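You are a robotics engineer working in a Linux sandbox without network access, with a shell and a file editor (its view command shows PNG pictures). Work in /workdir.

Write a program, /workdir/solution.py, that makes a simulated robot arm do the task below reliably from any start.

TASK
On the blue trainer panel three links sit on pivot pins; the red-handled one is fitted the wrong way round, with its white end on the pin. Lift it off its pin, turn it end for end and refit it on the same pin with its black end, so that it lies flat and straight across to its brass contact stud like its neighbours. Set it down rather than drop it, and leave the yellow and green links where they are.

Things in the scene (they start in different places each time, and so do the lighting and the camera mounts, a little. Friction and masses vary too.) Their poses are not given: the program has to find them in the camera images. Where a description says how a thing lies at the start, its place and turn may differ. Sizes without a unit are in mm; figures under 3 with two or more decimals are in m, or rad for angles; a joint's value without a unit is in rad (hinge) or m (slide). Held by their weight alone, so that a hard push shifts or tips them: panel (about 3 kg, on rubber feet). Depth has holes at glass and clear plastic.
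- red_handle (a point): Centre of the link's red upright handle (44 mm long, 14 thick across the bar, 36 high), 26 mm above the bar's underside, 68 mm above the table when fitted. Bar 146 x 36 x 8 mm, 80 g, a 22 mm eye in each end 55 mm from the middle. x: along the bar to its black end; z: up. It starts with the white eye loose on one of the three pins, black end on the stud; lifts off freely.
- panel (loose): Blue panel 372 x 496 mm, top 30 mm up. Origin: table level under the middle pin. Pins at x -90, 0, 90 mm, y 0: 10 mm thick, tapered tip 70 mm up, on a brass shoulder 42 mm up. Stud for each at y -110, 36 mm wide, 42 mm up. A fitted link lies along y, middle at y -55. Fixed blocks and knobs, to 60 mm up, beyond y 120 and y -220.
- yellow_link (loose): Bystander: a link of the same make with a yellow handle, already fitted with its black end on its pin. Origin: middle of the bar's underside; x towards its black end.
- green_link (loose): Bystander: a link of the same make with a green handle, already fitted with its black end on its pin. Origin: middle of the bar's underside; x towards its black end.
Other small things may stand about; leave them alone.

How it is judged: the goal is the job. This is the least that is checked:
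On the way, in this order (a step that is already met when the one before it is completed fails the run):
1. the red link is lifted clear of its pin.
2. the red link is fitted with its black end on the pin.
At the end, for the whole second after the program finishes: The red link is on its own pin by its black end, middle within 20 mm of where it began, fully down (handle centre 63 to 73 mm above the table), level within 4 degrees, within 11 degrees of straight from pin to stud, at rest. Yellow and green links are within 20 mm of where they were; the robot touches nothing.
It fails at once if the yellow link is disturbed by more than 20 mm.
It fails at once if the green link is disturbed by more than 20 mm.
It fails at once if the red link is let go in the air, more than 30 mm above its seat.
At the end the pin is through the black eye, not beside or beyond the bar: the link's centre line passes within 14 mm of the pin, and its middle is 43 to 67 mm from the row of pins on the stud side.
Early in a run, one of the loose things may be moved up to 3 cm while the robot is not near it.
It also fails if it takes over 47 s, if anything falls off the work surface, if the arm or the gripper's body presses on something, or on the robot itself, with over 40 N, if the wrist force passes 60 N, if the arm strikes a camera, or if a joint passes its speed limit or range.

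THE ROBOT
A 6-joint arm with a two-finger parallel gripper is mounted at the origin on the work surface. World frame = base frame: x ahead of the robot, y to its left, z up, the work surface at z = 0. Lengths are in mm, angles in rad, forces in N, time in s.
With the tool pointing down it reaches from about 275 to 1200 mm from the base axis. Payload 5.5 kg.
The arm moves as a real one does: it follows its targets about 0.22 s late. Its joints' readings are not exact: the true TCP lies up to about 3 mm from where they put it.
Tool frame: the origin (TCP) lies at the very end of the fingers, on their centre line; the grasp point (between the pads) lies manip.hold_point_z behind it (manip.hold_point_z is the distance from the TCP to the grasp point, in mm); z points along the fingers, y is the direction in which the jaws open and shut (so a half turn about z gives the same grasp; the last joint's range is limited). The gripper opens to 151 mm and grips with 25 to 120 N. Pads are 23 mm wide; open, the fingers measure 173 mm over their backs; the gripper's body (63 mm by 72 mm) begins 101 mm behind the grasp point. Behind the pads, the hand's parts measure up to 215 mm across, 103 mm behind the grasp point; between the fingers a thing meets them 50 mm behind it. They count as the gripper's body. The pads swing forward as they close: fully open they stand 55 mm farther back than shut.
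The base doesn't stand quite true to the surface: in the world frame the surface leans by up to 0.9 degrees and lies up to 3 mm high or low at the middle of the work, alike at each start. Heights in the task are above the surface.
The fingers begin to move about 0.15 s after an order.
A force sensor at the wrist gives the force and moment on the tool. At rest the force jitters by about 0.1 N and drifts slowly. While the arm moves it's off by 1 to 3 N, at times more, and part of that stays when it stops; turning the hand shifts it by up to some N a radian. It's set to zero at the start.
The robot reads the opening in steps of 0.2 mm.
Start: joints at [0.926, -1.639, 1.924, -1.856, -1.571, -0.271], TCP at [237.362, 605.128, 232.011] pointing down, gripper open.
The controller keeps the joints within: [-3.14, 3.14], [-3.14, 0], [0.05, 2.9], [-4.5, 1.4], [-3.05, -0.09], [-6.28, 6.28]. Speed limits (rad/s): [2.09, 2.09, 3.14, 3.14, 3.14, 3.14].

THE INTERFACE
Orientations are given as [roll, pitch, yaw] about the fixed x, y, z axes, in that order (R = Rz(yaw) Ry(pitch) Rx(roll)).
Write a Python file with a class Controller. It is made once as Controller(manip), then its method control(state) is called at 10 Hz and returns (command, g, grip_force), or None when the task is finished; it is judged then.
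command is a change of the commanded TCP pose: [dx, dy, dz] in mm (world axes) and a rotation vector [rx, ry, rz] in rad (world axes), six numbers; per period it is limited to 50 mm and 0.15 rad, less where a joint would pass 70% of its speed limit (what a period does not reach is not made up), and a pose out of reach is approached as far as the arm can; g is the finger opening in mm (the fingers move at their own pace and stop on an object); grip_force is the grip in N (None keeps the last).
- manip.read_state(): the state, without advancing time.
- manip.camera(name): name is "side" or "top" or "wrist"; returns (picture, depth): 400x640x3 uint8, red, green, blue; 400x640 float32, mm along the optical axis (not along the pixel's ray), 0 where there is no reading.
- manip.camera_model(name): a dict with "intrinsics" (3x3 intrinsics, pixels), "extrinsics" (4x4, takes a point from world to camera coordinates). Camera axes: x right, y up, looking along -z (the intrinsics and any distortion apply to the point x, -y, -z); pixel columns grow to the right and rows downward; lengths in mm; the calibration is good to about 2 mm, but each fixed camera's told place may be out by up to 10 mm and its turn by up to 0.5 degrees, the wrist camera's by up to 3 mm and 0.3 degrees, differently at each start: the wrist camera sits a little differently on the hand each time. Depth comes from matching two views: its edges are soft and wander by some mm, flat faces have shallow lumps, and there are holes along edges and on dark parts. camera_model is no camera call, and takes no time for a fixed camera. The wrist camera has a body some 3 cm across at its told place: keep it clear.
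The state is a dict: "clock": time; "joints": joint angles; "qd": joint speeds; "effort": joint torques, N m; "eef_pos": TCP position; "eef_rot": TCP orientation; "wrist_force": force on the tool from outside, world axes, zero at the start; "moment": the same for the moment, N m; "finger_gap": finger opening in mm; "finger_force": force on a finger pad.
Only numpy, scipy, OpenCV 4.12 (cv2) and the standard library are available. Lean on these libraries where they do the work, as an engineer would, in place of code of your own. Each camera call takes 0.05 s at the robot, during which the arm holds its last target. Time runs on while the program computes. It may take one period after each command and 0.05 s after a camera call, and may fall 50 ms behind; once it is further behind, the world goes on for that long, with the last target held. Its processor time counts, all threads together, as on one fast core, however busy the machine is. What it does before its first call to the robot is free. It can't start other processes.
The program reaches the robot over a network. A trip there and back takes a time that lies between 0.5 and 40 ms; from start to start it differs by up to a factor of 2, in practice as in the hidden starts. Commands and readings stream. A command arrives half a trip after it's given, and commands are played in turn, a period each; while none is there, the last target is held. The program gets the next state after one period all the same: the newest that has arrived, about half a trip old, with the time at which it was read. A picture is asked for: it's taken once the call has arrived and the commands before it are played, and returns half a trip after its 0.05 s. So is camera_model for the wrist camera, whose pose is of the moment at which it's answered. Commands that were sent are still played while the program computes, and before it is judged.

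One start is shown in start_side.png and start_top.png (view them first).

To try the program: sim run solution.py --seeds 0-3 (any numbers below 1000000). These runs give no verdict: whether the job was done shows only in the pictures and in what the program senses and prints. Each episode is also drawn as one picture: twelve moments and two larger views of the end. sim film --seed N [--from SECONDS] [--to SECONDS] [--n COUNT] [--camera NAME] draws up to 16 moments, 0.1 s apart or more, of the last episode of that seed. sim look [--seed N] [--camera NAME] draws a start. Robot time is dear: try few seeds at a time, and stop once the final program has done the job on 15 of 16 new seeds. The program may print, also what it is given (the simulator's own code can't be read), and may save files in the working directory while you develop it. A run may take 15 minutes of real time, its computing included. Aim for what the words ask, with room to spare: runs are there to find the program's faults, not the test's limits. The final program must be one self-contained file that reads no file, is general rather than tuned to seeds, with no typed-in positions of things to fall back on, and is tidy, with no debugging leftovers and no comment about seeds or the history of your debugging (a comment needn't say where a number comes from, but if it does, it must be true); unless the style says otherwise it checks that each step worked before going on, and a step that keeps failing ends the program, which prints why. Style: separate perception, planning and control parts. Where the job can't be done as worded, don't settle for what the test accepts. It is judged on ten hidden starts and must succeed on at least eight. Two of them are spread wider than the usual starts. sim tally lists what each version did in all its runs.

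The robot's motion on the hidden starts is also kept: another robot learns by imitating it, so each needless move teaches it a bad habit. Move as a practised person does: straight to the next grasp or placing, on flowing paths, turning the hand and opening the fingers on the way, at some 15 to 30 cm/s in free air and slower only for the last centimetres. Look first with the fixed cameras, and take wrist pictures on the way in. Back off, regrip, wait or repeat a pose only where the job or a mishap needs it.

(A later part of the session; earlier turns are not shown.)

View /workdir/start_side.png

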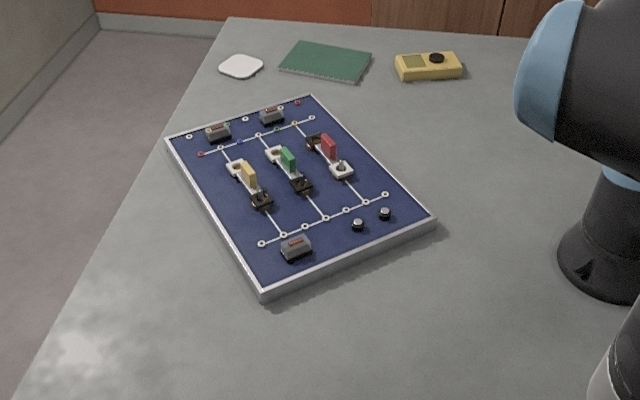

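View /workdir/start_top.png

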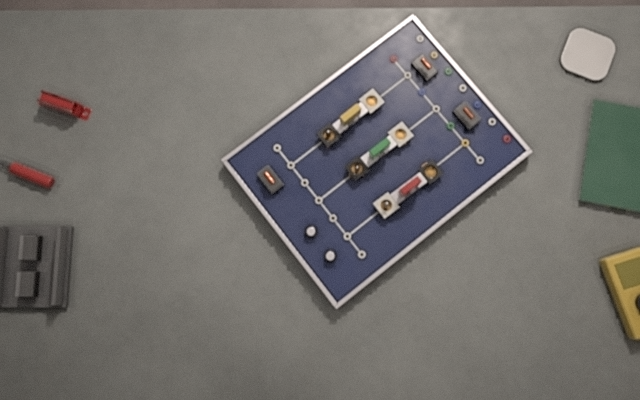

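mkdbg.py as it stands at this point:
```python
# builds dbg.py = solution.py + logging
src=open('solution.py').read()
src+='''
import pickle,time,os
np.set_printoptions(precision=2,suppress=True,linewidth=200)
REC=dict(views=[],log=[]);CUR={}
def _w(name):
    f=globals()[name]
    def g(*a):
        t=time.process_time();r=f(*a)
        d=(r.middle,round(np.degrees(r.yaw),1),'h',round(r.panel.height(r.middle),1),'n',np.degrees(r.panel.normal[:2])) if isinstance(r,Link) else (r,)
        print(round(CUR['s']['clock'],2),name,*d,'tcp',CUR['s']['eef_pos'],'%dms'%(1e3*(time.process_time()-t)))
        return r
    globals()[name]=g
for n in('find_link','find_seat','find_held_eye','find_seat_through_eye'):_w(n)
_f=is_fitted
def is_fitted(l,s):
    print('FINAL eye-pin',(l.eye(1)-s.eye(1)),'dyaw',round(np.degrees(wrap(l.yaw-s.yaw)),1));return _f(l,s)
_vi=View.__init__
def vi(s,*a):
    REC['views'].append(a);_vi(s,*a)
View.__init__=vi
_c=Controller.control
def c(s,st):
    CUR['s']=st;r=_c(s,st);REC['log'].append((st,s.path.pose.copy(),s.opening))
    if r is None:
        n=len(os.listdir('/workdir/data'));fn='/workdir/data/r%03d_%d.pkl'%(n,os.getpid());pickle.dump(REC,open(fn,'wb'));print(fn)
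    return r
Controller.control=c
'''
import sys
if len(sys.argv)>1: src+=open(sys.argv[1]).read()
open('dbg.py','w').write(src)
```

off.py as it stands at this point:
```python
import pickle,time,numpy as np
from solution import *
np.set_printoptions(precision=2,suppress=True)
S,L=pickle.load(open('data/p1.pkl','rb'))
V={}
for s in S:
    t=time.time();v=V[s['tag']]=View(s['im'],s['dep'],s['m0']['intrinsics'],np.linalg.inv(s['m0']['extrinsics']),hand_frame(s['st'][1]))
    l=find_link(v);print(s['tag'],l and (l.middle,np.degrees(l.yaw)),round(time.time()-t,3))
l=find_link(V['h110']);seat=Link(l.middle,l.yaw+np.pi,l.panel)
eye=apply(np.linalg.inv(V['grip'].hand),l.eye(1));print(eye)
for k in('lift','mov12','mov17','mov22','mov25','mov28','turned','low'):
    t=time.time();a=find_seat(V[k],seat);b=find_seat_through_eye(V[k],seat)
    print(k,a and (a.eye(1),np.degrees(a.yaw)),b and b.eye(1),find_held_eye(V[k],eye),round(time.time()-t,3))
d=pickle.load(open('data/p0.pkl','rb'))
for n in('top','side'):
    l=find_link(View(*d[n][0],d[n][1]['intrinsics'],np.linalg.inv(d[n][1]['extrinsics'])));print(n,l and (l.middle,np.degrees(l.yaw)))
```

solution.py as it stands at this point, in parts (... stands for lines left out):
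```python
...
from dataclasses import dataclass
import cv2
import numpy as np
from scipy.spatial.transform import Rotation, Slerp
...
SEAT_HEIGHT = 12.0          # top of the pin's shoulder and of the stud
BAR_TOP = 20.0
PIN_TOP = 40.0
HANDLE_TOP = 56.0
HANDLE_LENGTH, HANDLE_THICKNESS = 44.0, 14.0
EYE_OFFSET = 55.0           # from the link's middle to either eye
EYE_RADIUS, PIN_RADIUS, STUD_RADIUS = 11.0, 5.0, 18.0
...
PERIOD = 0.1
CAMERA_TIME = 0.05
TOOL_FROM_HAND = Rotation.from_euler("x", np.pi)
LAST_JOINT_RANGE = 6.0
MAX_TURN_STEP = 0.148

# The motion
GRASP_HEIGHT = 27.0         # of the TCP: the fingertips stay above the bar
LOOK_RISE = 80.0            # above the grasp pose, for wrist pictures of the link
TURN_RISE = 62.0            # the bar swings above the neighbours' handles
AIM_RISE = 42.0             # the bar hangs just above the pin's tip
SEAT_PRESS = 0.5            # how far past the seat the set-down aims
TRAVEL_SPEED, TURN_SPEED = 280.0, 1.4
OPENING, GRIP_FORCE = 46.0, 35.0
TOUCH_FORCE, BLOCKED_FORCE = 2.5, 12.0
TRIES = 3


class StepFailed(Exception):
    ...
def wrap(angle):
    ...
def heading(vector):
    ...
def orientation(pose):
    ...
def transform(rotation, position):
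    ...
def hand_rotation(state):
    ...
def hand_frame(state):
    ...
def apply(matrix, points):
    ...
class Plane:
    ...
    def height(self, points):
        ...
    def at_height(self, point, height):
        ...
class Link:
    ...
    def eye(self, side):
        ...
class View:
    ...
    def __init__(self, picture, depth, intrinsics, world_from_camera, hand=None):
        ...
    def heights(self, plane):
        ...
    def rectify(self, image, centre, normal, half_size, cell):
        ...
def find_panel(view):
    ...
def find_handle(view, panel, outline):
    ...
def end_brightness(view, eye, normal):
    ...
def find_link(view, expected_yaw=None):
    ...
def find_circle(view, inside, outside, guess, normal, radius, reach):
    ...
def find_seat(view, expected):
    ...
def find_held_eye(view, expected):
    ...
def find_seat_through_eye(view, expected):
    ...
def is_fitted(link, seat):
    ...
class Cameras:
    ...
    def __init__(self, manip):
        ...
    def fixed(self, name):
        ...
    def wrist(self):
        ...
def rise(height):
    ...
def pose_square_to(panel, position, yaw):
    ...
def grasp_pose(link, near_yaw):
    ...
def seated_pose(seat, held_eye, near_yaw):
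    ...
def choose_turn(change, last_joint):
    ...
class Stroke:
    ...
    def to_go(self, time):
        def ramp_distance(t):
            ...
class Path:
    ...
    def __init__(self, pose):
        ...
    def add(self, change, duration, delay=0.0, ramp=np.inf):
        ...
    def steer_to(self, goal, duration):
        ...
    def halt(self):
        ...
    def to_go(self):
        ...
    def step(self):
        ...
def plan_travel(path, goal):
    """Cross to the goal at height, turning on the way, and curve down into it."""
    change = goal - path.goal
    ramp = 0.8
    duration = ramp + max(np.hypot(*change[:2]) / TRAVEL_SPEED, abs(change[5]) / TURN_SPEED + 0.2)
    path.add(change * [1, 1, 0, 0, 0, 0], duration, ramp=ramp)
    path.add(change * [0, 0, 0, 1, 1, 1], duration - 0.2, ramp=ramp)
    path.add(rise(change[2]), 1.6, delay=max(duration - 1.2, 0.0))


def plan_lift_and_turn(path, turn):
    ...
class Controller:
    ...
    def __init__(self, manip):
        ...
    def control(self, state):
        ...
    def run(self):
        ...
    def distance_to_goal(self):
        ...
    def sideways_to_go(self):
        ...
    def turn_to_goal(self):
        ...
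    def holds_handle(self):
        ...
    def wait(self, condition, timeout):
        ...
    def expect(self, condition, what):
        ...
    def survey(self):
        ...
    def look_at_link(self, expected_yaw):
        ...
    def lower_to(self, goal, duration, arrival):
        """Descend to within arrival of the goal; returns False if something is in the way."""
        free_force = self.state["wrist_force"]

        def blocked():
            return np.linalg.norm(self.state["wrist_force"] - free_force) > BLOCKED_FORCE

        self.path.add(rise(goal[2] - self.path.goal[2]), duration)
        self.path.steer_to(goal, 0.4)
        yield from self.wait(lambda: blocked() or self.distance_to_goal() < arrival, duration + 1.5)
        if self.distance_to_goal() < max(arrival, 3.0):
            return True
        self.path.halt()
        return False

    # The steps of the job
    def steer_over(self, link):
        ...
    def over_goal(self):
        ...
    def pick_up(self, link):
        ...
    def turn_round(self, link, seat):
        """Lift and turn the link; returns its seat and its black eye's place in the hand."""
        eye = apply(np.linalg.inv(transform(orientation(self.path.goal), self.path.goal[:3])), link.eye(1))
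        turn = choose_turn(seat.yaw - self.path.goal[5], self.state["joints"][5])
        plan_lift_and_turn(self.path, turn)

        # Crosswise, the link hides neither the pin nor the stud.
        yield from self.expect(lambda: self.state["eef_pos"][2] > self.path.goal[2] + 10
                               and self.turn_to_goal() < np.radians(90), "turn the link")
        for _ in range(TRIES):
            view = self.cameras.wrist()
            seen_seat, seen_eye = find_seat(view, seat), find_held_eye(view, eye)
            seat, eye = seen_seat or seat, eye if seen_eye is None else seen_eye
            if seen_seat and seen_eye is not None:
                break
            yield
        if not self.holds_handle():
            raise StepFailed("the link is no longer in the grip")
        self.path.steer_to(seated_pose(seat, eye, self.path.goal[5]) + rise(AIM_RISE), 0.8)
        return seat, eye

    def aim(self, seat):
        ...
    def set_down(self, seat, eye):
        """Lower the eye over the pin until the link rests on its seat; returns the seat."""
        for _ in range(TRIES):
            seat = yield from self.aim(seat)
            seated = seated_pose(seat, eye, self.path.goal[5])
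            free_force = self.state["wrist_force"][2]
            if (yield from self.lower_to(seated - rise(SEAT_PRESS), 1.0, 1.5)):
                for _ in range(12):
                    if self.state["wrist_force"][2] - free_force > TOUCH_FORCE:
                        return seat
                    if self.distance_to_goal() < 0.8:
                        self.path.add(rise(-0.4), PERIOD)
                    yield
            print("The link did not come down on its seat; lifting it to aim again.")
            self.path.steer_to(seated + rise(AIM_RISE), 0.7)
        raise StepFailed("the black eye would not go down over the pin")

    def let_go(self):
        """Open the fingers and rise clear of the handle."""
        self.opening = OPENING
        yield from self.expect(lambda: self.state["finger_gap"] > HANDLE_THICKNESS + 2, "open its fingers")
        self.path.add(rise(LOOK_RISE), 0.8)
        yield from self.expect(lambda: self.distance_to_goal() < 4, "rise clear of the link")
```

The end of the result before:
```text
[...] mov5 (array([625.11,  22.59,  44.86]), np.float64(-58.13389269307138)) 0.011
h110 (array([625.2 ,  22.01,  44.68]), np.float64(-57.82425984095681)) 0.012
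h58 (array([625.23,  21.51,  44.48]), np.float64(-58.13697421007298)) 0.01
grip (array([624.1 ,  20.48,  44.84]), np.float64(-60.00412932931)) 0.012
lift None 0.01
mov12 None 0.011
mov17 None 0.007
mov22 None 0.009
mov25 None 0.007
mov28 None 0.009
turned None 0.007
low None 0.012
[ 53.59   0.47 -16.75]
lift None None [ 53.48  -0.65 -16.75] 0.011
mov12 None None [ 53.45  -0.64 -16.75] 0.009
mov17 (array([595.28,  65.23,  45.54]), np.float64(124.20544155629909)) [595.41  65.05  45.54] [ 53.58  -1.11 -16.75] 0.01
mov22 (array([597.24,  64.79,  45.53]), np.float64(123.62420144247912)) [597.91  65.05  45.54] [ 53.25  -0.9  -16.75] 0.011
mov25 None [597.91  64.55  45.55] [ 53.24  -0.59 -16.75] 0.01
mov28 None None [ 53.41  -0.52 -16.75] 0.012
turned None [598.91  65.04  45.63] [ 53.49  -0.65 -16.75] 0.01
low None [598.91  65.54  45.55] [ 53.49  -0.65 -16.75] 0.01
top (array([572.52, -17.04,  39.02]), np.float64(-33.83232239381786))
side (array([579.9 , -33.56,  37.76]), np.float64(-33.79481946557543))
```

```bash
cd /workdir; python3 mkdbg.py; sim run dbg.py --seeds 0-1
```

```text
seed 0: ran (12.51 s)
  peaks (forces smoothed over 0.04 s; joint_speed as a share of its limit): {'wrist_N': 9.29, 'joint_speed': 0.44}
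  printed:
    0.0 find_link [ 554.15 -163.88   46.3 ] -59.3 h 12.3 n [-0.14 -0.88] tcp [237.36 605.12 232.  ] 3ms
    3.45 find_link [ 549.26 -161.47   43.33] -56.9 h 12.2 n [-0.2  -1.29] tcp [ 532.95 -109.63  205.85] 3ms
    3.7 find_link [ 550.   -161.68   43.45] -55.7 h 12.2 n [-0.21 -1.31] tcp [ 546.86 -145.85  182.87] 4ms
    7.36 find_seat [ 550.25 -167.18   43.25] 122.2 h 12.0 n [ 0.1  -1.18] tcp [ 549.88 -161.97  120.37] 7ms
    7.36 find_held_eye [ 55.77  -0.63 -15.21] tcp [ 549.88 -161.97  120.37] 0ms
    8.71 find_seat_through_eye [ 552.75 -166.68   43.25] 122.2 h 12.0 n [ 0.   -0.87] tcp [ 550.13 -168.44  110.44] 3ms
    11.16 find_link [ 552.25 -166.44   43.44] 122.4 h 12.2 n [-0.01 -0.87] tcp [ 552.86 -168.04  135.33] 3ms
    FINAL eye-pin [-0.63  0.16  0.01] dyaw 0.2
    The red link is refitted by its black end.
    /workdir/data/r003_3393.pkl
seed 1: ran (12.31 s)
  peaks (forces smoothed over 0.04 s; joint_speed as a share of its limit): {'wrist_N': 11.28, 'joint_speed': 0.45}
  printed:
    0.0 find_link [572.52 -17.04  39.02] -33.8 h 11.9 n [-0.07 -1.3 ] tcp [237.36 605.13 232.01] 7ms
    3.05 find_link [583.1  -26.67  44.27] -33.6 h 11.8 n [ 0.08 -1.17] tcp [550.48  25.99 198.68] 3ms
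    3.51 find_link [584.07 -25.86  45.23] -34.4 h 11.7 n [ 0.06 -1.16] tcp [575.6  -18.45 157.06] 3ms
    7.16 find_seat [581.07 -27.36  45.41] 146.0 h 12.0 n [ 0.04 -0.97] tcp [584.03 -26.14 122.16] 4ms
    7.16 find_held_eye [ 54.89   2.24 -14.74] tcp [584.03 -26.14 122.16] 0ms
    8.51 find_seat_through_eye [583.08 -29.86  45.35] 146.0 h 12.0 n [-0.14 -0.95] tcp [582.23 -25.69 112.19] 3ms
    10.96 find_link [583.51 -29.43  45.22] 145.5 h 11.8 n [-0.14 -0.98] tcp [584.46 -28.28 136.99] 3ms
    FINAL eye-pin [0.73 0.87 0.06] dyaw -0.6
    The red link is refitted by its black end.
    /workdir/data/r002_3392.pkl
seed 0 drawn, picture: /workdir/pics/film_4_0.png
seed 1 drawn, picture: /workdir/pics/film_4_1.png
2 run
```

View /workdir/pics/film_4_0.png

```bash
cd /workdir; cat > lg.py <<'E'
import pickle,sys,numpy as np
np.set_printoptions(precision=1,suppress=True,linewidth=200)
L=pickle.load(open(sys.argv[1],'rb'))['log'];t0=float(sys.argv[2]);p=L[0][0]
for st,c,g in L[1:]:
    dt=st['clock']-p['clock']
    if st['clock']>t0: print('%.2f'%st['clock'],c[:3],st['eef_pos'],'v%4.0f'%(np.linalg.norm(st['eef_pos']-p['eef_pos'])/dt),'w%.2f'%st['qd'][5],g,round(st['finger_gap'],1),st['wrist_force'])
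    p=st
E
python3 lg.py data/r002_3392.pkl 2.3
```

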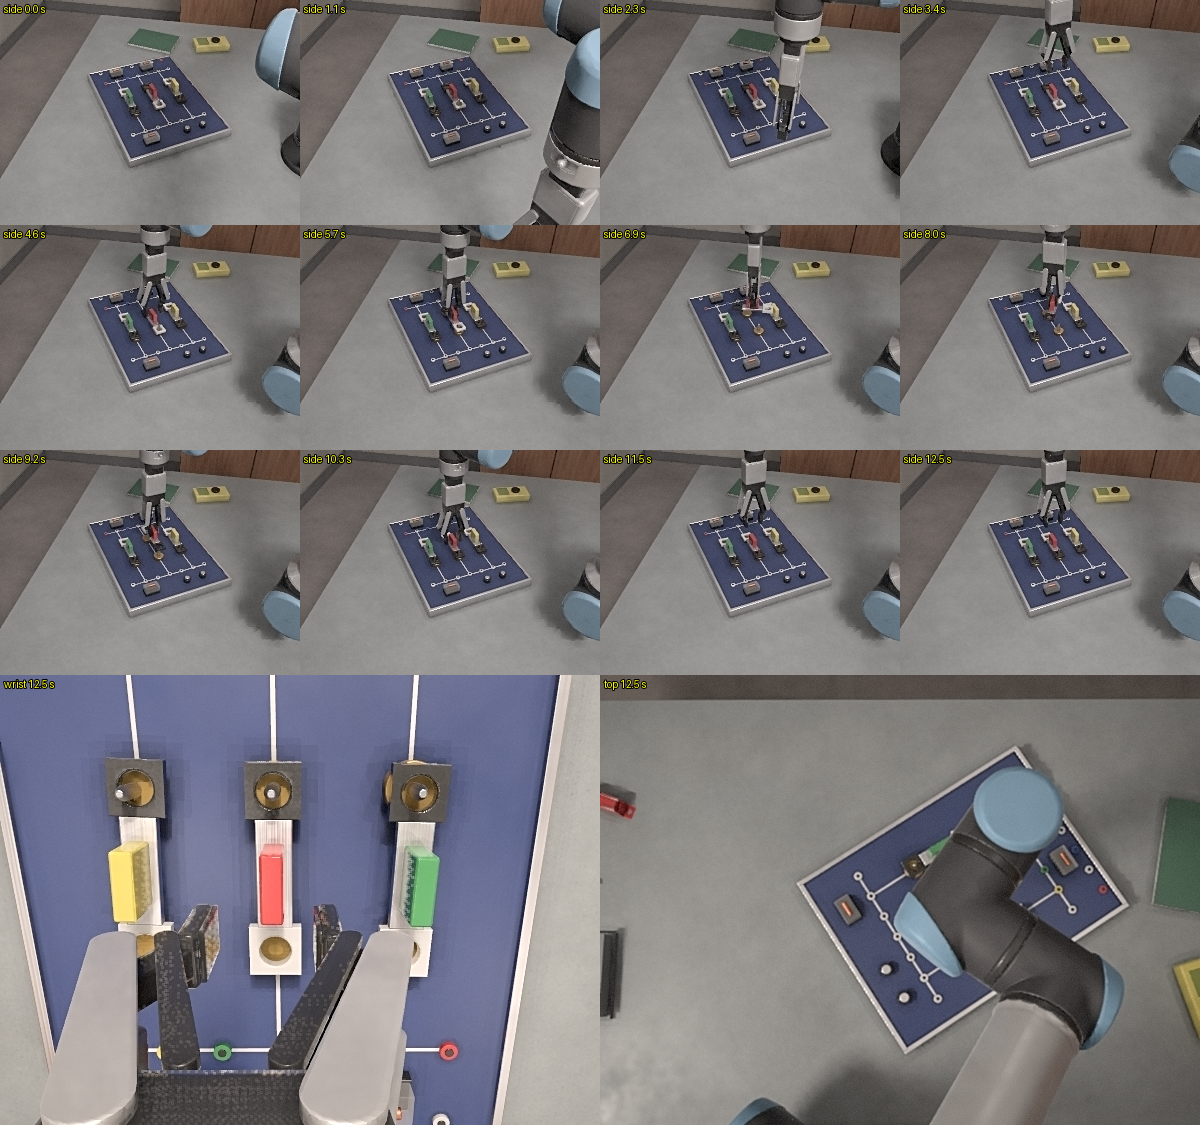

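```text
2.35 [502.8 112.  228.9] [462.2 190.5 232. ] v 279 w0.23 46.0 46.1 [-0.6  0.6  0.7]
2.45 [516.1  87.4 224.6] [475.5 165.9 231.7] v 279 w0.24 46.0 46.1 [-0.7 -0.9  0.5]
2.55 [529.3  62.9 217.8] [488.8 141.3 230.6] v 280 w0.26 46.0 46.1 [-0.7  0.6 -0.5]
2.65 [541.7  39.7 208.8] [502.1 116.7 228.1] v 281 w0.25 46.0 46.1 [-0.2  0.5  1.2]
2.75 [552.6  19.6 198. ] [515.3  92.2 223.8] v 282 w0.21 46.0 46.1 [-0.7 -0.2  1.8]
2.85 [561.1   3.8 186.1] [528.2  68.2 217.3] v 280 w0.15 46.0 46.1 [-0.  -0.2  0.4]
2.95 [567.1  -7.4 173.9] [540.1  45.7 208.9] v 268 w0.08 46.0 46.1 [-1.5 -0.8  0.5]
3.05 [571.3 -14.5 162.7] [550.5  26.  198.7] v 245 w0.02 46.0 46.1 [-0.5 -1.6 -0.5]
3.21 [576.3 -20.5 154.4] [561.8   3.7 182.4] v 189 w-0.03 46.0 46.1 [ 0.3 -0.6 -1.3]
3.31 [581.  -25.  148.7] [566.6  -5.2 173.6] v 134 w-0.05 46.0 46.1 [-0.9  0.5 -0.2]
3.41 [583.  -26.9 144.2] [571.1 -12.5 164.7] v 123 w-0.06 46.0 46.1 [-0.2 -0.2 -0.1]
3.51 [583.2 -26.9 140.5] [575.6 -18.4 157.1] v 107 w-0.05 46.0 46.1 [-1.1  0.  -0.1]
3.66 [583.6 -26.6 135.7] [580.4 -24.  148.7] v  74 w-0.02 46.0 46.1 [-0.6 -0.  -0.5]
3.76 [584.  -26.2 127.3] [582.  -25.6 144.7] v  46 w0.00 46.0 46.1 [-0.3  0.2 -0.3]
3.86 [584.1 -26.2 114.7] [582.9 -26.3 140.5] v  44 w0.03 46.0 46.1 [-0.7  0.2  0.2]
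3.96 [584.1 -26.2  99.3] [583.6 -26.4 134.6] v  59 w0.04 46.0 46.1 [-1.1  0.2 -0.2]
4.06 [584.1 -26.2  83.9] [584.1 -26.4 125.9] v  87 w0.03 46.0 46.1 [-0.2  0.6  0.8]
4.16 [584.1 -26.2  71.5] [584.3 -26.3 114. ] v 119 w0.01 46.0 46.1 [-0.3  0.3  0.8]
4.26 [584.1 -26.2  63.8] [584.4 -26.3 100.4] v 136 w0.01 46.0 46.1 [-0.4 -0.5  0.1]
4.36 [584.1 -26.2  60.7] [584.3 -26.3  87. ] v 135 w0.00 46.0 46.1 [0.1 0.  0.5]
4.46 [584.1 -26.2  60.2] [584.2 -26.2  75.8] v 112 w0.00 46.0 46.1 [-0.7  0.3 -0.5]
4.56 [584.1 -26.2  60.2] [584.  -26.2  68.1] v  77 w-0.00 46.0 46.1 [-0.4  0.2 -0.3]
4.66 [584.1 -26.2  60.2] [584.  -26.1  63.8] v  43 w0.00 0.0 46.1 [-0.3  0.  -0.5]
4.76 [584.1 -26.2  60.2] [584.  -26.1  61.7] v  20 w-0.00 0.0 46.1 [-0.5  0.1 -0.1]
4.86 [584.1 -26.2  60.2] [584.1 -26.2  60.9] v   9 w0.00 0.0 39.7 [-0.5  0.3  0. ]
4.96 [584.1 -26.2  60.2] [584.1 -26.1  60.5] v   4 w-0.00 0.0 23.6 [-0.8  0.1  0. ]
5.06 [584.1 -26.2  61. ] [584.4 -26.3  60.7] v   4 w-0.00 0.0 12.5 [-0.8  0.9  4.8]
5.16 [584.1 -26.2  65.9] [584.4 -26.3  60.6] v   0 w-0.00 0.0 12.5 [-0.9  0.6  4.4]
5.26 [584.1 -26.2  76.5] [584.1 -26.2  60.8] v   3 w0.00 0.0 12.5 [-0.8  0.6 -1.3]
5.36 [584.1 -26.2  91.2] [583.9 -26.1  62.8] v  20 w0.00 0.0 12.5 [-0.7 -0.1 -1.4]
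5.46 [584.1 -26.2 106. ] [583.9 -26.1  68.4] v  56 w-0.00 0.0 12.5 [-0.6  0.2 -1.6]
5.56 [584.1 -26.2 116.6] [584.  -26.1  78.1] v  97 w-0.00 0.0 12.5 [ 0.3  0.2 -1. ]
5.66 [584.1 -26.2 121.5] [584.2 -26.2  90.4] v 123 w-0.02 0.0 12.5 [-0.3  0.2 -0.8]
5.76 [584.1 -26.2 122.2] [584.4 -26.3 102.5] v 121 w-0.14 0.0 12.5 [-0.9  0.6 -0.4]
5.86 [584.1 -26.2 122.2] [584.4 -26.3 111.9] v  94 w-0.37 0.0 12.5 [-0.5  0.   0.1]
5.96 [584.1 -26.2 122.2] [584.3 -26.3 117.4] v  56 w-0.69 0.0 12.5 [-1.2  0.1 -0.6]
6.06 [584.1 -26.2 122.2] [584.2 -26.2 120.1] v  27 w-1.00 0.0 12.5 [-0.3 -0.2  0.2]
6.16 [584.1 -26.2 122.2] [584.1 -26.2 121.3] v  12 w-1.20 0.0 12.5 [-0.1  0.4 -1. ]
6.26 [584.1 -26.2 122.2] [584.1 -26.2 121.8] v   5 w-1.31 0.0 12.5 [-0.4  0.6 -0.1]
6.36 [584.1 -26.2 122.2] [584.  -26.2 122. ] v   2 w-1.36 0.0 12.5 [-0.6  0.5 -1. ]
6.46 [584.1 -26.2 122.2] [584.  -26.1 122.1] v   1 w-1.38 0.0 12.5 [-0.3 -0.1 -1.2]
6.56 [584.1 -26.2 122.2] [584.  -26.1 122.1] v   0 w-1.39 0.0 12.5 [-0.6  0.5 -0.5]
6.66 [584.1 -26.2 122.2] [584.  -26.1 122.1] v   0 w-1.39 0.0 12.5 [-0.6 -0.6 -0.9]
6.76 [584.1 -26.2 122.2] [584.  -26.1 122.2] v   0 w-1.39 0.0 12.5 [-0.  -0.2 -0.4]
6.86 [584.1 -26.2 122.2] [584.  -26.1 122.2] v   0 w-1.39 0.0 12.5 [ 0.   0.7 -0.9]
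6.96 [584.1 -26.2 122.2] [584.  -26.1 122.2] v   0 w-1.39 0.0 12.5 [-1.1  0.5 -0.6]
7.06 [584.1 -26.2 122.2] [584.  -26.1 122.2] v   0 w-1.39 0.0 12.5 [ 0.  -0.2 -1. ]
7.16 [584.1 -26.2 122.2] [584.  -26.1 122.2] v   0 w-1.39 0.0 12.5 [-0.5  1.2 -0.8]
7.31 [583.9 -26.1 122.2] [584.  -26.1 122.2] v   0 w-1.10 0.0 12.5 [-0.4 -0.4 -0.7]
7.41 [583.6 -26.  122.2] [584.  -26.1 122.2] v   0 w-1.20 0.0 12.5 [-0.2 -0.5 -0.5]
7.51 [583.2 -25.9 122.2] [583.9 -26.1 122.2] v   1 w-1.30 0.0 12.5 [ 0.1 -0.5 -0.3]
7.61 [582.7 -25.8 122.2] [583.8 -26.1 122.2] v   2 w-1.36 0.0 12.5 [-0.   0.1 -1.3]
7.71 [582.4 -25.7 122.2] [583.5 -26.  122.2] v   3 w-1.38 0.0 12.5 [ 0.4  0.1 -0.6]
7.81 [582.3 -25.7 122. ] [583.1 -25.9 122.1] v   4 w-1.40 0.0 12.5 [-0.2  0.7  0.1]
7.91 [582.2 -25.7 121.1] [582.8 -25.8 122.1] v   4 w-1.39 0.0 12.5 [-0.1  0.2 -0.2]
8.01 [582.2 -25.7 119. ] [582.5 -25.8 122. ] v   3 w-1.33 0.0 12.5 [-0.3  0.9 -0.2]
8.11 [582.2 -25.7 115.8] [582.4 -25.7 121.6] v   4 w-1.14 0.0 12.5 [ 0.2  0.7 -0.3]
8.21 [582.2 -25.7 111.9] [582.3 -25.7 120.5] v  11 w-0.85 0.0 12.5 [ 0.2  1.2 -1.2]
8.31 [582.2 -25.7 108.1] [582.3 -25.7 118.5] v  20 w-0.52 0.0 12.5 [-0.2  1.  -0.2]
8.41 [582.2 -25.7 105. ] [582.2 -25.7 115.6] v  29 w-0.27 0.0 12.5 [ 0.6  0.5 -0.3]
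8.51 [582.4 -25.9 102.8] [582.2 -25.7 112.2] v  34 w-0.12 0.0 12.5 [ 0.3  0.5 -0.7]
8.66 [583.2 -26.9 100.2] [582.2 -25.7 107.5] v  31 w-0.04 0.0 12.5 [-0.1  0.7 -0.9]
8.76 [584.  -28.   95.8] [582.3 -25.8 105.2] v  23 w-0.02 0.0 12.5 [ 0.4  0.7 -0.6]
8.86 [584.2 -28.2  89.1] [582.7 -26.3 102.8] v  25 w-0.02 0.0 12.5 [ 0.   0.4 -0.2]
8.96 [584.2 -28.2  80.9] [583.3 -27.   99.7] v  33 w-0.01 0.0 12.5 [-0.1  0.7 -0.4]
9.06 [584.2 -28.2  72.7] [583.8 -27.6  95.1] v  47 w-0.01 0.0 12.5 [ 0.7  0.3 -0.5]
9.16 [584.2 -28.2  65.9] [584.1 -28.   88.8] v  63 w-0.00 0.0 12.5 [ 0.1  0.6 -0.1]
9.26 [584.2 -28.2  61.7] [584.2 -28.1  81.5] v  73 w-0.00 0.0 12.5 [ 0.3  0.8 -0.4]
9.36 [584.2 -28.2  59.9] [584.2 -28.1  74.2] v  73 w-0.00 0.0 12.5 [ 0.   0.2 -0.8]
9.46 [584.2 -28.2  59.6] [584.1 -28.1  68.1] v  61 w0.00 0.0 12.5 [ 0.1  0.9 -1.3]
9.56 [584.2 -28.2  59.6] [584.1 -28.1  63.9] v  42 w-0.00 0.0 12.5 [ 0.4  0.9 -0.8]
9.66 [584.2 -28.2  59.6] [584.1 -28.1  61.5] v  24 w0.00 0.0 12.5 [ 0.1  0.4 -0.7]
9.76 [584.2 -28.2  59.6] [584.2 -28.2  60.6] v  10 w0.00 46.0 12.5 [-1.4  1.1  7.9]
9.86 [584.2 -28.2  59.6] [584.7 -28.4  60.5] v   5 w0.00 46.0 12.5 [-2.2  1.3 11. ]
9.96 [584.2 -28.2  60.6] [584.5 -28.3  60.1] v   4 w0.00 46.0 18.8 [-0.2  0.6 -0.2]
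10.06 [584.2 -28.2  66.9] [584.2 -28.2  59.7] v   5 w0.00 46.0 34.8 [0.1 0.6 0. ]
10.16 [584.2 -28.2  80.6] [584.1 -28.2  60.2] v   5 w0.00 46.0 45.9 [ 0.1  0.4 -0.2]
10.26 [584.2 -28.2  99.6] [584.  -28.1  63. ] v  28 w0.00 46.0 46.1 [ 0.5  0.4 -0.5]
10.36 [584.2 -28.2 118.6] [584.  -28.1  70.2] v  73 w0.00 46.0 46.1 [ 0.7  0.5 -0.8]
10.46 [584.2 -28.2 132.4] [584.2 -28.2  82.7] v 125 w-0.00 46.0 46.1 [ 0.4  0.5 -0.4]
10.56 [584.2 -28.2 138.6] [584.5 -28.3  98.6] v 159 w0.00 46.0 46.1 [ 0.1 -0.2 -0.7]
10.66 [584.2 -28.2 139.6] [584.7 -28.4 114.2] v 157 w0.00 46.0 46.1 [-0.2  0.2  0.7]
10.76 [584.2 -28.2 139.6] [584.8 -28.4 126.3] v 121 w0.00 46.0 46.1 [-0.2  1.   0.4]
10.86 [584.2 -28.2 139.6] [584.6 -28.4 133.5] v  72 w-0.00 46.0 46.1 [-0.   0.9  0.9]
10.96 [584.2 -28.2 139.6] [584.5 -28.3 137. ] v  35 w0.00 46.0 46.1 [0.2 0.8 0.7]
```

```bash
cd /workdir; python3 - <<'E'
s=open('solution.py').read()
def r(a,b):
    global s
    assert s.count(a)==1,a
    s=s.replace(a,b)
r("LOOK_RISE = 80.0 ","LOOK_RISE = 60.0 ")
r("SEAT_PRESS = 0.5            # how far past the seat the set-down aims\n","")
r("lower_to(seated - rise(SEAT_PRESS), 1.0, 1.5)","lower_to(seated, 1.0, 1.5)")
r("path.add(rise(change[2]), 1.6, delay=max(duration - 1.2, 0.0))","path.add(rise(change[2]), 1.9, delay=max(duration - 1.1, 0.0))")
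r("""self.state["eef_pos"][2] > self.path.goal[2] + 10
                               and self.turn_to_goal() < np.radians(90), "turn the link")""",
"""self.distance_to_goal() < TURN_RISE - AIM_RISE + 5
                               and self.turn_to_goal() < np.radians(90), "lift and turn the link")""")
r("""        self.path.halt()
        return False""","""        self.path.halt()
        self.path.add(rise(self.state["eef_pos"][2] - self.path.goal[2]), PERIOD)
        yield
        return False""")
r("""                    if self.distance_to_goal() < 0.8:
                        self.path.add(rise(-0.4), PERIOD)""","""                    if self.distance_to_goal() < 0.6:
                        self.path.add(rise(-0.4), PERIOD)""")
r("self.path.add(rise(LOOK_RISE), 0.8)","self.path.add(rise(LOOK_RISE), 0.7)")
open('solution.py','w').write(s)
E
python3 mkdbg.py; sim run dbg.py --seeds 3-8
```

```text
seed 3: ran (12.11 s)
  peaks (forces smoothed over 0.04 s; joint_speed as a share of its limit): {'wrist_N': 8.97, 'joint_speed': 0.46}
  printed:
    0.0 find_link [603.4    1.12  51.29] -46.5 h 10.0 n [-0.08 -0.48] tcp [237.36 605.13 232.01] 4ms
    3.05 find_link [606.3   10.36  47.14] -45.1 h 11.9 n [ 0.03 -1.23] tcp [579.24  42.8  215.61] 3ms
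    3.41 find_link [607.05   9.89  47.18] -45.1 h 11.9 n [ 0.02 -1.23] tcp [600.64   9.22 186.56] 3ms
    6.96 find_seat [606.8    9.89  47.06] 136.6 h 12.0 n [ 0.14 -1.02] tcp [606.97   9.58 124.1 ] 3ms
    6.96 find_held_eye [ 55.32  -0.38 -14.91] tcp [606.97   9.58 124.1 ] 4ms
    8.31 find_seat_through_eye [606.8    9.89  47.01] 136.6 h 12.0 n [-0.07 -0.89] tcp [606.77   9.13 113.95] 3ms
    10.76 find_link [606.38  10.09  46.99] 136.2 h 12.0 n [-0.06 -0.9 ] tcp [607.     9.1  119.34] 6ms
    FINAL eye-pin [-0.15  0.47 -0.02] dyaw -0.4
    The red link is refitted by its black end.
    /workdir/data/r006_4932.pkl
seed 4: ran (12.01 s)
  peaks (forces smoothed over 0.04 s; joint_speed as a share of its limit): {'wrist_N': 6.56, 'joint_speed': 0.46}
  printed:
    0.0 find_link [545.9   -5.03  35.78] -57.7 h 12.3 n [-0.1  -0.82] tcp [237.36 605.13 232.  ] 3ms
    2.95 find_link [554.39  -5.04  40.79] -58.2 h 12.3 n [ 0.05 -1.2 ] tcp [523.36  42.   214.7 ] 7ms
    3.31 find_link [554.68  -3.98  41.82] -57.3 h 12.3 n [ 0.04 -1.21] tcp [544.36   2.4  184.44] 4ms
    6.86 find_seat [553.93  -3.98  41.62] 124.3 h 12.0 n [ 0.09 -1.  ] tcp [554.6   -4.27 118.73] 3ms
    6.86 find_held_eye [ 55.69   0.1  -15.34] tcp [554.6   -4.27 118.73] 3ms
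    8.21 find_seat_through_eye [553.93  -3.98  41.6 ] 124.3 h 12.0 n [-0.08 -0.93] tcp [554.37  -4.75 108.92] 0ms
    10.66 find_link [554.08  -3.62  41.86] 124.1 h 12.3 n [-0.08 -0.94] tcp [554.63  -4.81 114.33] 4ms
    FINAL eye-pin [ 0.38  0.52 -0.05] dyaw -0.3
    The red link is refitted by its black end.
    /workdir/data/r005_4933.pkl
seed 5: ran (12.11 s)
  peaks (forces smoothed over 0.04 s; joint_speed as a share of its limit): {'wrist_N': 7.28, 'joint_speed': 0.46}
  printed:
    0.0 find_link [541.78 -26.3   39.33] -51.0 h 10.9 n [-0.12 -0.91] tcp [237.36 605.13 232.01] 4ms
    3.05 find_link [545.6  -27.13  41.87] -54.6 h 12.3 n [ 0.08 -1.11] tcp [523.39  14.09 212.2 ] 3ms
    3.41 find_link [546.16 -26.18  42.57] -53.2 h 12.1 n [ 0.07 -1.09] tcp [540.29 -21.15 180.77] 3ms
    6.96 find_seat [550.16 -23.43  42.55] 128.8 h 12.0 n [-0.05 -0.98] tcp [546.1  -26.45 119.49] 7ms
    6.96 find_held_eye [ 55.41  -1.03 -15.11] tcp [546.1  -26.45 119.49] 0ms
    8.31 find_seat_through_eye [547.16 -22.43  42.55] 128.8 h 12.0 n [-0.13 -1.07] tcp [549.56 -24.66 109.64] 4ms
    10.76 find_link [547.03 -22.24  42.67] 128.5 h 12.2 n [-0.13 -1.09] tcp [546.82 -23.78 115.05] 3ms
    FINAL eye-pin [ 0.08  0.36 -0.02] dyaw -0.3
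    The red link is refitted by its black end.
    /workdir/data/r004_4936.pkl
seed 6: ran (12.02 s)
  peaks (forces smoothed over 0.04 s; joint_speed as a share of its limit): {'wrist_N': 7.69, 'joint_speed': 0.45}
  printed:
    0.0 find_link [545.82  -7.01  49.37] -50.6 h 10.4 n [-0.34 -0.52] tcp [237.37 605.12 232.01] 3ms
    2.95 find_link [551.16  -1.17  46.77] -49.3 h 12.1 n [ 0.03 -1.21] tcp [522.69  41.25 217.05] 3ms
    3.31 find_link [551.87  -1.94  46.79] -49.6 h 11.9 n [ 0.01 -1.23] tcp [543.46   2.26 188.77] 3ms
    6.86 find_seat [551.37  -1.69  46.94] 131.3 h 12.0 n [ 0.11 -0.99] tcp [551.81  -2.24 123.73] 3ms
    6.86 find_held_eye [ 55.34  -0.35 -14.91] tcp [551.81  -2.24 123.73] 3ms
    8.21 find_seat_through_eye [551.37  -1.19  46.88] 131.3 h 12.0 n [-0.08 -0.9 ] tcp [551.34  -2.42 113.84] 3ms
    10.66 find_link [551.58  -0.45  46.82] 131.1 h 12.0 n [-0.07 -0.93] tcp [551.55  -1.99 119.18] 3ms
    FINAL eye-pin [0.4  0.9  0.01] dyaw -0.3
    The red link is refitted by its black end.
    /workdir/data/r007_4935.pkl
seed 7: ran (11.61 s)
  peaks (forces smoothed over 0.04 s; joint_speed as a share of its limit): {'wrist_N': 6.6, 'joint_speed': 0.44}
  printed:
    0.0 find_link [629.57 228.19  46.94] -54.3 h 10.0 n [-0.42 -0.83] tcp [237.37 605.13 232.01] 3ms
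    2.45 find_link [633.45 233.68  47.37] -51.9 h 12.5 n [ 0.31 -1.11] tcp [592.35 265.03 216.34] 3ms
    2.81 find_link [634.49 233.49  47.71] -50.8 h 12.4 n [ 0.27 -1.14] tcp [624.64 235.47 187.98] 3ms
    6.36 find_seat [634.23 232.75  47.52] 127.7 h 12.0 n [ 0.16 -0.77] tcp [634.47 233.19 124.62] 4ms
    6.36 find_held_eye [ 55.33   1.07 -15.39] tcp [634.47 233.19 124.62] 2ms
    7.71 find_seat_through_eye [634.73 232.25  47.52] 127.7 h 12.0 n [-0.16 -0.86] tcp [635.28 232.92 114.9 ] 3ms
    10.26 find_link [634.82 232.93  47.81] 127.9 h 12.4 n [-0.15 -0.85] tcp [635.97 232.43 119.95] 4ms
    FINAL eye-pin [-0.07  0.57 -0.07] dyaw 0.2
    The red link is refitted by its black end.
    /workdir/data/r009_5884.pkl
seed 8: ran (11.82 s)
  peaks (forces smoothed over 0.04 s; joint_speed as a share of its limit): {'wrist_N': 8.1, 'joint_speed': 0.44}
  printed:
    0.0 find_link [578.86  84.12  50.54] -39.4 h 11.2 n [-0.11 -0.86] tcp [237.36 605.13 232.02] 4ms
    2.75 find_link [578.62  92.56  46.89] -39.0 h 11.8 n [ 0.24 -0.93] tcp [552.97 125.31 215.6 ] 4ms
    3.11 find_link [579.22  92.64  47.01] -38.6 h 11.8 n [ 0.24 -0.97] tcp [575.12  92.12 186.57] 3ms
    6.66 find_seat [579.72  92.89  47.08] 141.6 h 12.0 n [-0.1  -0.84] tcp [579.2   92.39 123.91] 3ms
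    6.66 find_held_eye [ 55.41   0.28 -14.82] tcp [579.2   92.39 123.91] 0ms
    8.01 find_seat_through_eye [580.22  92.39  46.97] 141.6 h 12.0 n [-0.21 -1.12] tcp [580.15  92.63 113.86] 3ms
    10.46 find_link [580.07  92.69  46.79] 141.3 h 11.8 n [-0.18 -1.14] tcp [580.91  92.03 119.2 ] 3ms
    FINAL eye-pin [0.02 0.5  0.06] dyaw -0.3
    The red link is refitted by its black end.
    /workdir/data/r008_5887.pkl
seed 3 drawn, picture: /workdir/pics/film_10_3.png
seed 4 drawn, picture: /workdir/pics/film_10_4.png
seed 5 drawn, picture: /workdir/pics/film_10_5.png
seed 6 drawn, picture: /workdir/pics/film_10_6.png
seed 7 drawn, picture: /workdir/pics/film_10_7.png
seed 8 drawn, picture: /workdir/pics/film_10_8.png
6 run
```

```bash
cd /workdir; cat > off.py <<'E'
import pickle,glob,numpy as np,collections
from solution import *
np.set_printoptions(precision=2,suppress=True)
rng=np.random.default_rng(0);bad=collections.Counter();worst=collections.defaultdict(float)
for f in sorted(glob.glob('data/r*.pkl')):
    V=pickle.load(open(f,'rb'))['views']
    if len(V)!=6: print('skip',f,len(V));continue
    v=View(*V[0]);pl,_=find_panel(v);h=v.heights(pl);l=find_link(v);near=np.linalg.norm(v.points-l.middle,axis=2)
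    print(f,'panel',np.percentile(v.hsv[(abs(h)<4)&(near<120)],[25,50,75],axis=0).T.astype(int).tolist(),'table S',np.percentile(v.hsv[abs(h+30)<4][:,1],[50,99]),'handle',np.median(v.hsv[(h>48)&(near<60)],0),'ends',[end_brightness(v,l.eye(s),pl.normal) for s in(1,-1)])
    l2=find_link(View(*V[2]));seat=find_seat(View(*V[3]),Link(l2.middle,l2.yaw+np.pi,l2.panel))
    def all_(fn):
        W=[View(*fn(a[0],a[1]),*a[2:]) for a in V]
        r=[find_link(W[i]) for i in(0,1,2,5)]+[find_seat(W[3],seat),find_seat_through_eye(W[4],seat)]
        e=find_held_eye(W[3],np.array([55,0,-15.]))
        return [x and np.r_[x.middle[:2],x.yaw*55] for x in r]+[e]
    ref=all_(lambda i,d:(i,d))
    g=lambda k:(lambda i,d:(np.clip(i*np.array(k),0,255).astype('u1'),d))
    T=dict(dark=g(.45),bright=g(1.6),warm=g([1.15,1,.82]),cool=g([.85,1,1.18]),haze=lambda i,d:((i*.75+60).astype('u1'),d),
      holes=lambda i,d:(i,d*(rng.random(d.shape)>.15)),darkholes=lambda i,d:(i,d*~((i.max(2)<115)&(np.ptp(i,axis=2)<22)&(d<400))))
    for n,fn in T.items():
        for k,(a,b) in enumerate(zip(ref,all_(fn))):
            if b is None: bad[n,k]+=1
            else: worst[n]=max(worst[n],abs(a-b).max())
    for dx,dy in[(4,0),(-4,0),(0,4),(0,-4)]:
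        s=find_seat_through_eye(View(*V[4]),Link(seat.middle+[dx,dy,0],seat.yaw,seat.panel))
        if s is None: bad['shift']+=1
        else: worst['shift']=max(worst['shift'],abs(s.middle[:2]-ref[5][:2]).max())
print(bad,dict(worst))
E
python3 off.py
cat > f1.py <<'E'
_s=Controller.survey
def sv(s):
    l=_s(s);return Link(l.middle+[28,22,0],l.yaw+.12,l.panel)
Controller.survey=sv
_a=Controller.aim;N=[0]
def aim(s,seat):
    r=yield from _a(s,seat);N[0]+=1
    if N[0]==1: r=Link(r.middle+12*np.array([-np.sin(r.yaw),np.cos(r.yaw),0]),r.yaw,r.panel)
    return r
Controller.aim=aim
E
python3 mkdbg.py f1.py; sim run dbg.py --seeds 9
```

```text
data/r002_3392.pkl panel [[115, 116, 116], [70, 73, 76], [92, 102, 113]] table S [22. 32.] handle [  1. 135. 166.] ends [62.0, 192.0]
data/r003_3393.pkl panel [[116, 116, 117], [70, 74, 77], [78, 86, 93]] table S [13. 23.] handle [  1.  141.5 161. ] ends [59.0, 170.0]
data/r004_4936.pkl panel [[115, 115, 115], [77, 81, 84], [93, 104, 110]] table S [12. 21.] handle [  1.  136.5 182. ] ends [65.0, 192.0]
data/r005_4933.pkl panel [[116, 117, 118], [61, 68, 73], [93, 102, 108]] table S [14. 24.] handle [  1. 136. 182.] ends [72.0, 196.0]
data/r006_4932.pkl panel [[116, 116, 117], [64, 68, 72], [85, 99, 104]] table S [11. 21.] handle [  1. 134. 161.] ends [61.0, 184.0]
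data/r007_4935.pkl panel [[117, 117, 118], [60, 64, 68], [77, 85, 91]] table S [19. 30.] handle [  1. 135. 148.] ends [62.0, 168.0]
data/r008_5887.pkl panel [[115, 116, 117], [67, 74, 80], [73, 89, 96]] table S [12. 23.] handle [  1. 140. 170.] ends [64.0, 183.0]
data/r009_5884.pkl panel [[117, 118, 119], [50, 57, 66], [94, 107, 115]] table S [13. 18.] handle [  0. 141. 175.] ends [76.0, 184.0]
Counter({('warm', 0): 8, ('warm', 1): 8, ('warm', 2): 8, ('warm', 3): 8, ('warm', 4): 8, ('warm', 5): 8, ('haze', 0): 8, ('haze', 1): 8, ('haze', 2): 8, ('haze', 3): 8, ('haze', 5): 8, ('cool', 0): 6, ('darkholes', 6): 6, ('haze', 4): 4, ('cool', 1): 1}) {'dark': np.float64(0.212186919515311), 'bright': np.float64(2.0258994451122803), 'warm': 0.0, 'cool': np.float64(1.087761546111068), 'haze': np.float64(0.24137883116611647), 'holes': np.float64(1.564821168763018), 'darkholes': np.float64(0.49998140103860145), 'shift': np.float64(0.0007620301824573517)}
seed 9: ran (15.57 s)
  peaks (forces smoothed over 0.04 s; joint_speed as a share of its limit): {'wrist_N': 23.23, 'joint_speed': 0.44}
  printed:
    0.0 find_link [ 580.96 -106.47   45.91] -33.7 h 11.6 n [-0.26 -0.83] tcp [237.35 605.12 232.  ] 3ms
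    3.35 find_link [ 576.15 -111.11   44.47] -36.9 h 11.8 n [-0.1  -1.05] tcp [589.12 -46.   212.96] 4ms
    4.01 find_link [ 576.2  -112.65   44.35] -36.9 h 11.9 n [-0.12 -0.96] tcp [590.01 -99.79 150.08] 3ms
    7.56 find_seat [ 578.7  -112.66   44.53] 141.4 h 12.0 n [-0.24 -1.14] tcp [ 576.11 -112.85  121.28] 8ms
    7.56 find_held_eye [ 54.68  -1.37 -14.86] tcp [ 576.11 -112.85  121.28] 0ms
    8.91 find_seat_through_eye [ 577.2  -111.16   44.54] 141.4 h 12.0 n [-0.05 -1.22] tcp [ 577.5  -113.79  111.36] 3ms
    The link did not come down on its seat; lifting it to aim again.
    10.36 find_seat_through_eye None tcp [ 568.56 -121.69   93.27] 3ms
    10.61 find_seat_through_eye None tcp [ 568.6  -121.7    99.76] 3ms
    10.87 find_seat_through_eye None tcp [ 568.54 -121.67  100.95] 4ms
    The pin does not show through the eye; lowering by feel.
    The link did not come down on its seat; lifting it to aim again.
    12.62 find_seat_through_eye None tcp [ 568.58 -121.69   90.37] 3ms
    12.87 find_seat_through_eye None tcp [ 568.62 -121.72   99.24] 3ms
    13.12 find_seat_through_eye None tcp [ 568.54 -121.67  100.88] 0ms
    The pin does not show through the eye; lowering by feel.
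    The link did not come down on its seat; lifting it to aim again.
    Stopped: the black eye would not go down over the pin.
    /workdir/data/r010_9897.pkl
seed 9 drawn, picture: /workdir/pics/film_11_9.png
1 run
```

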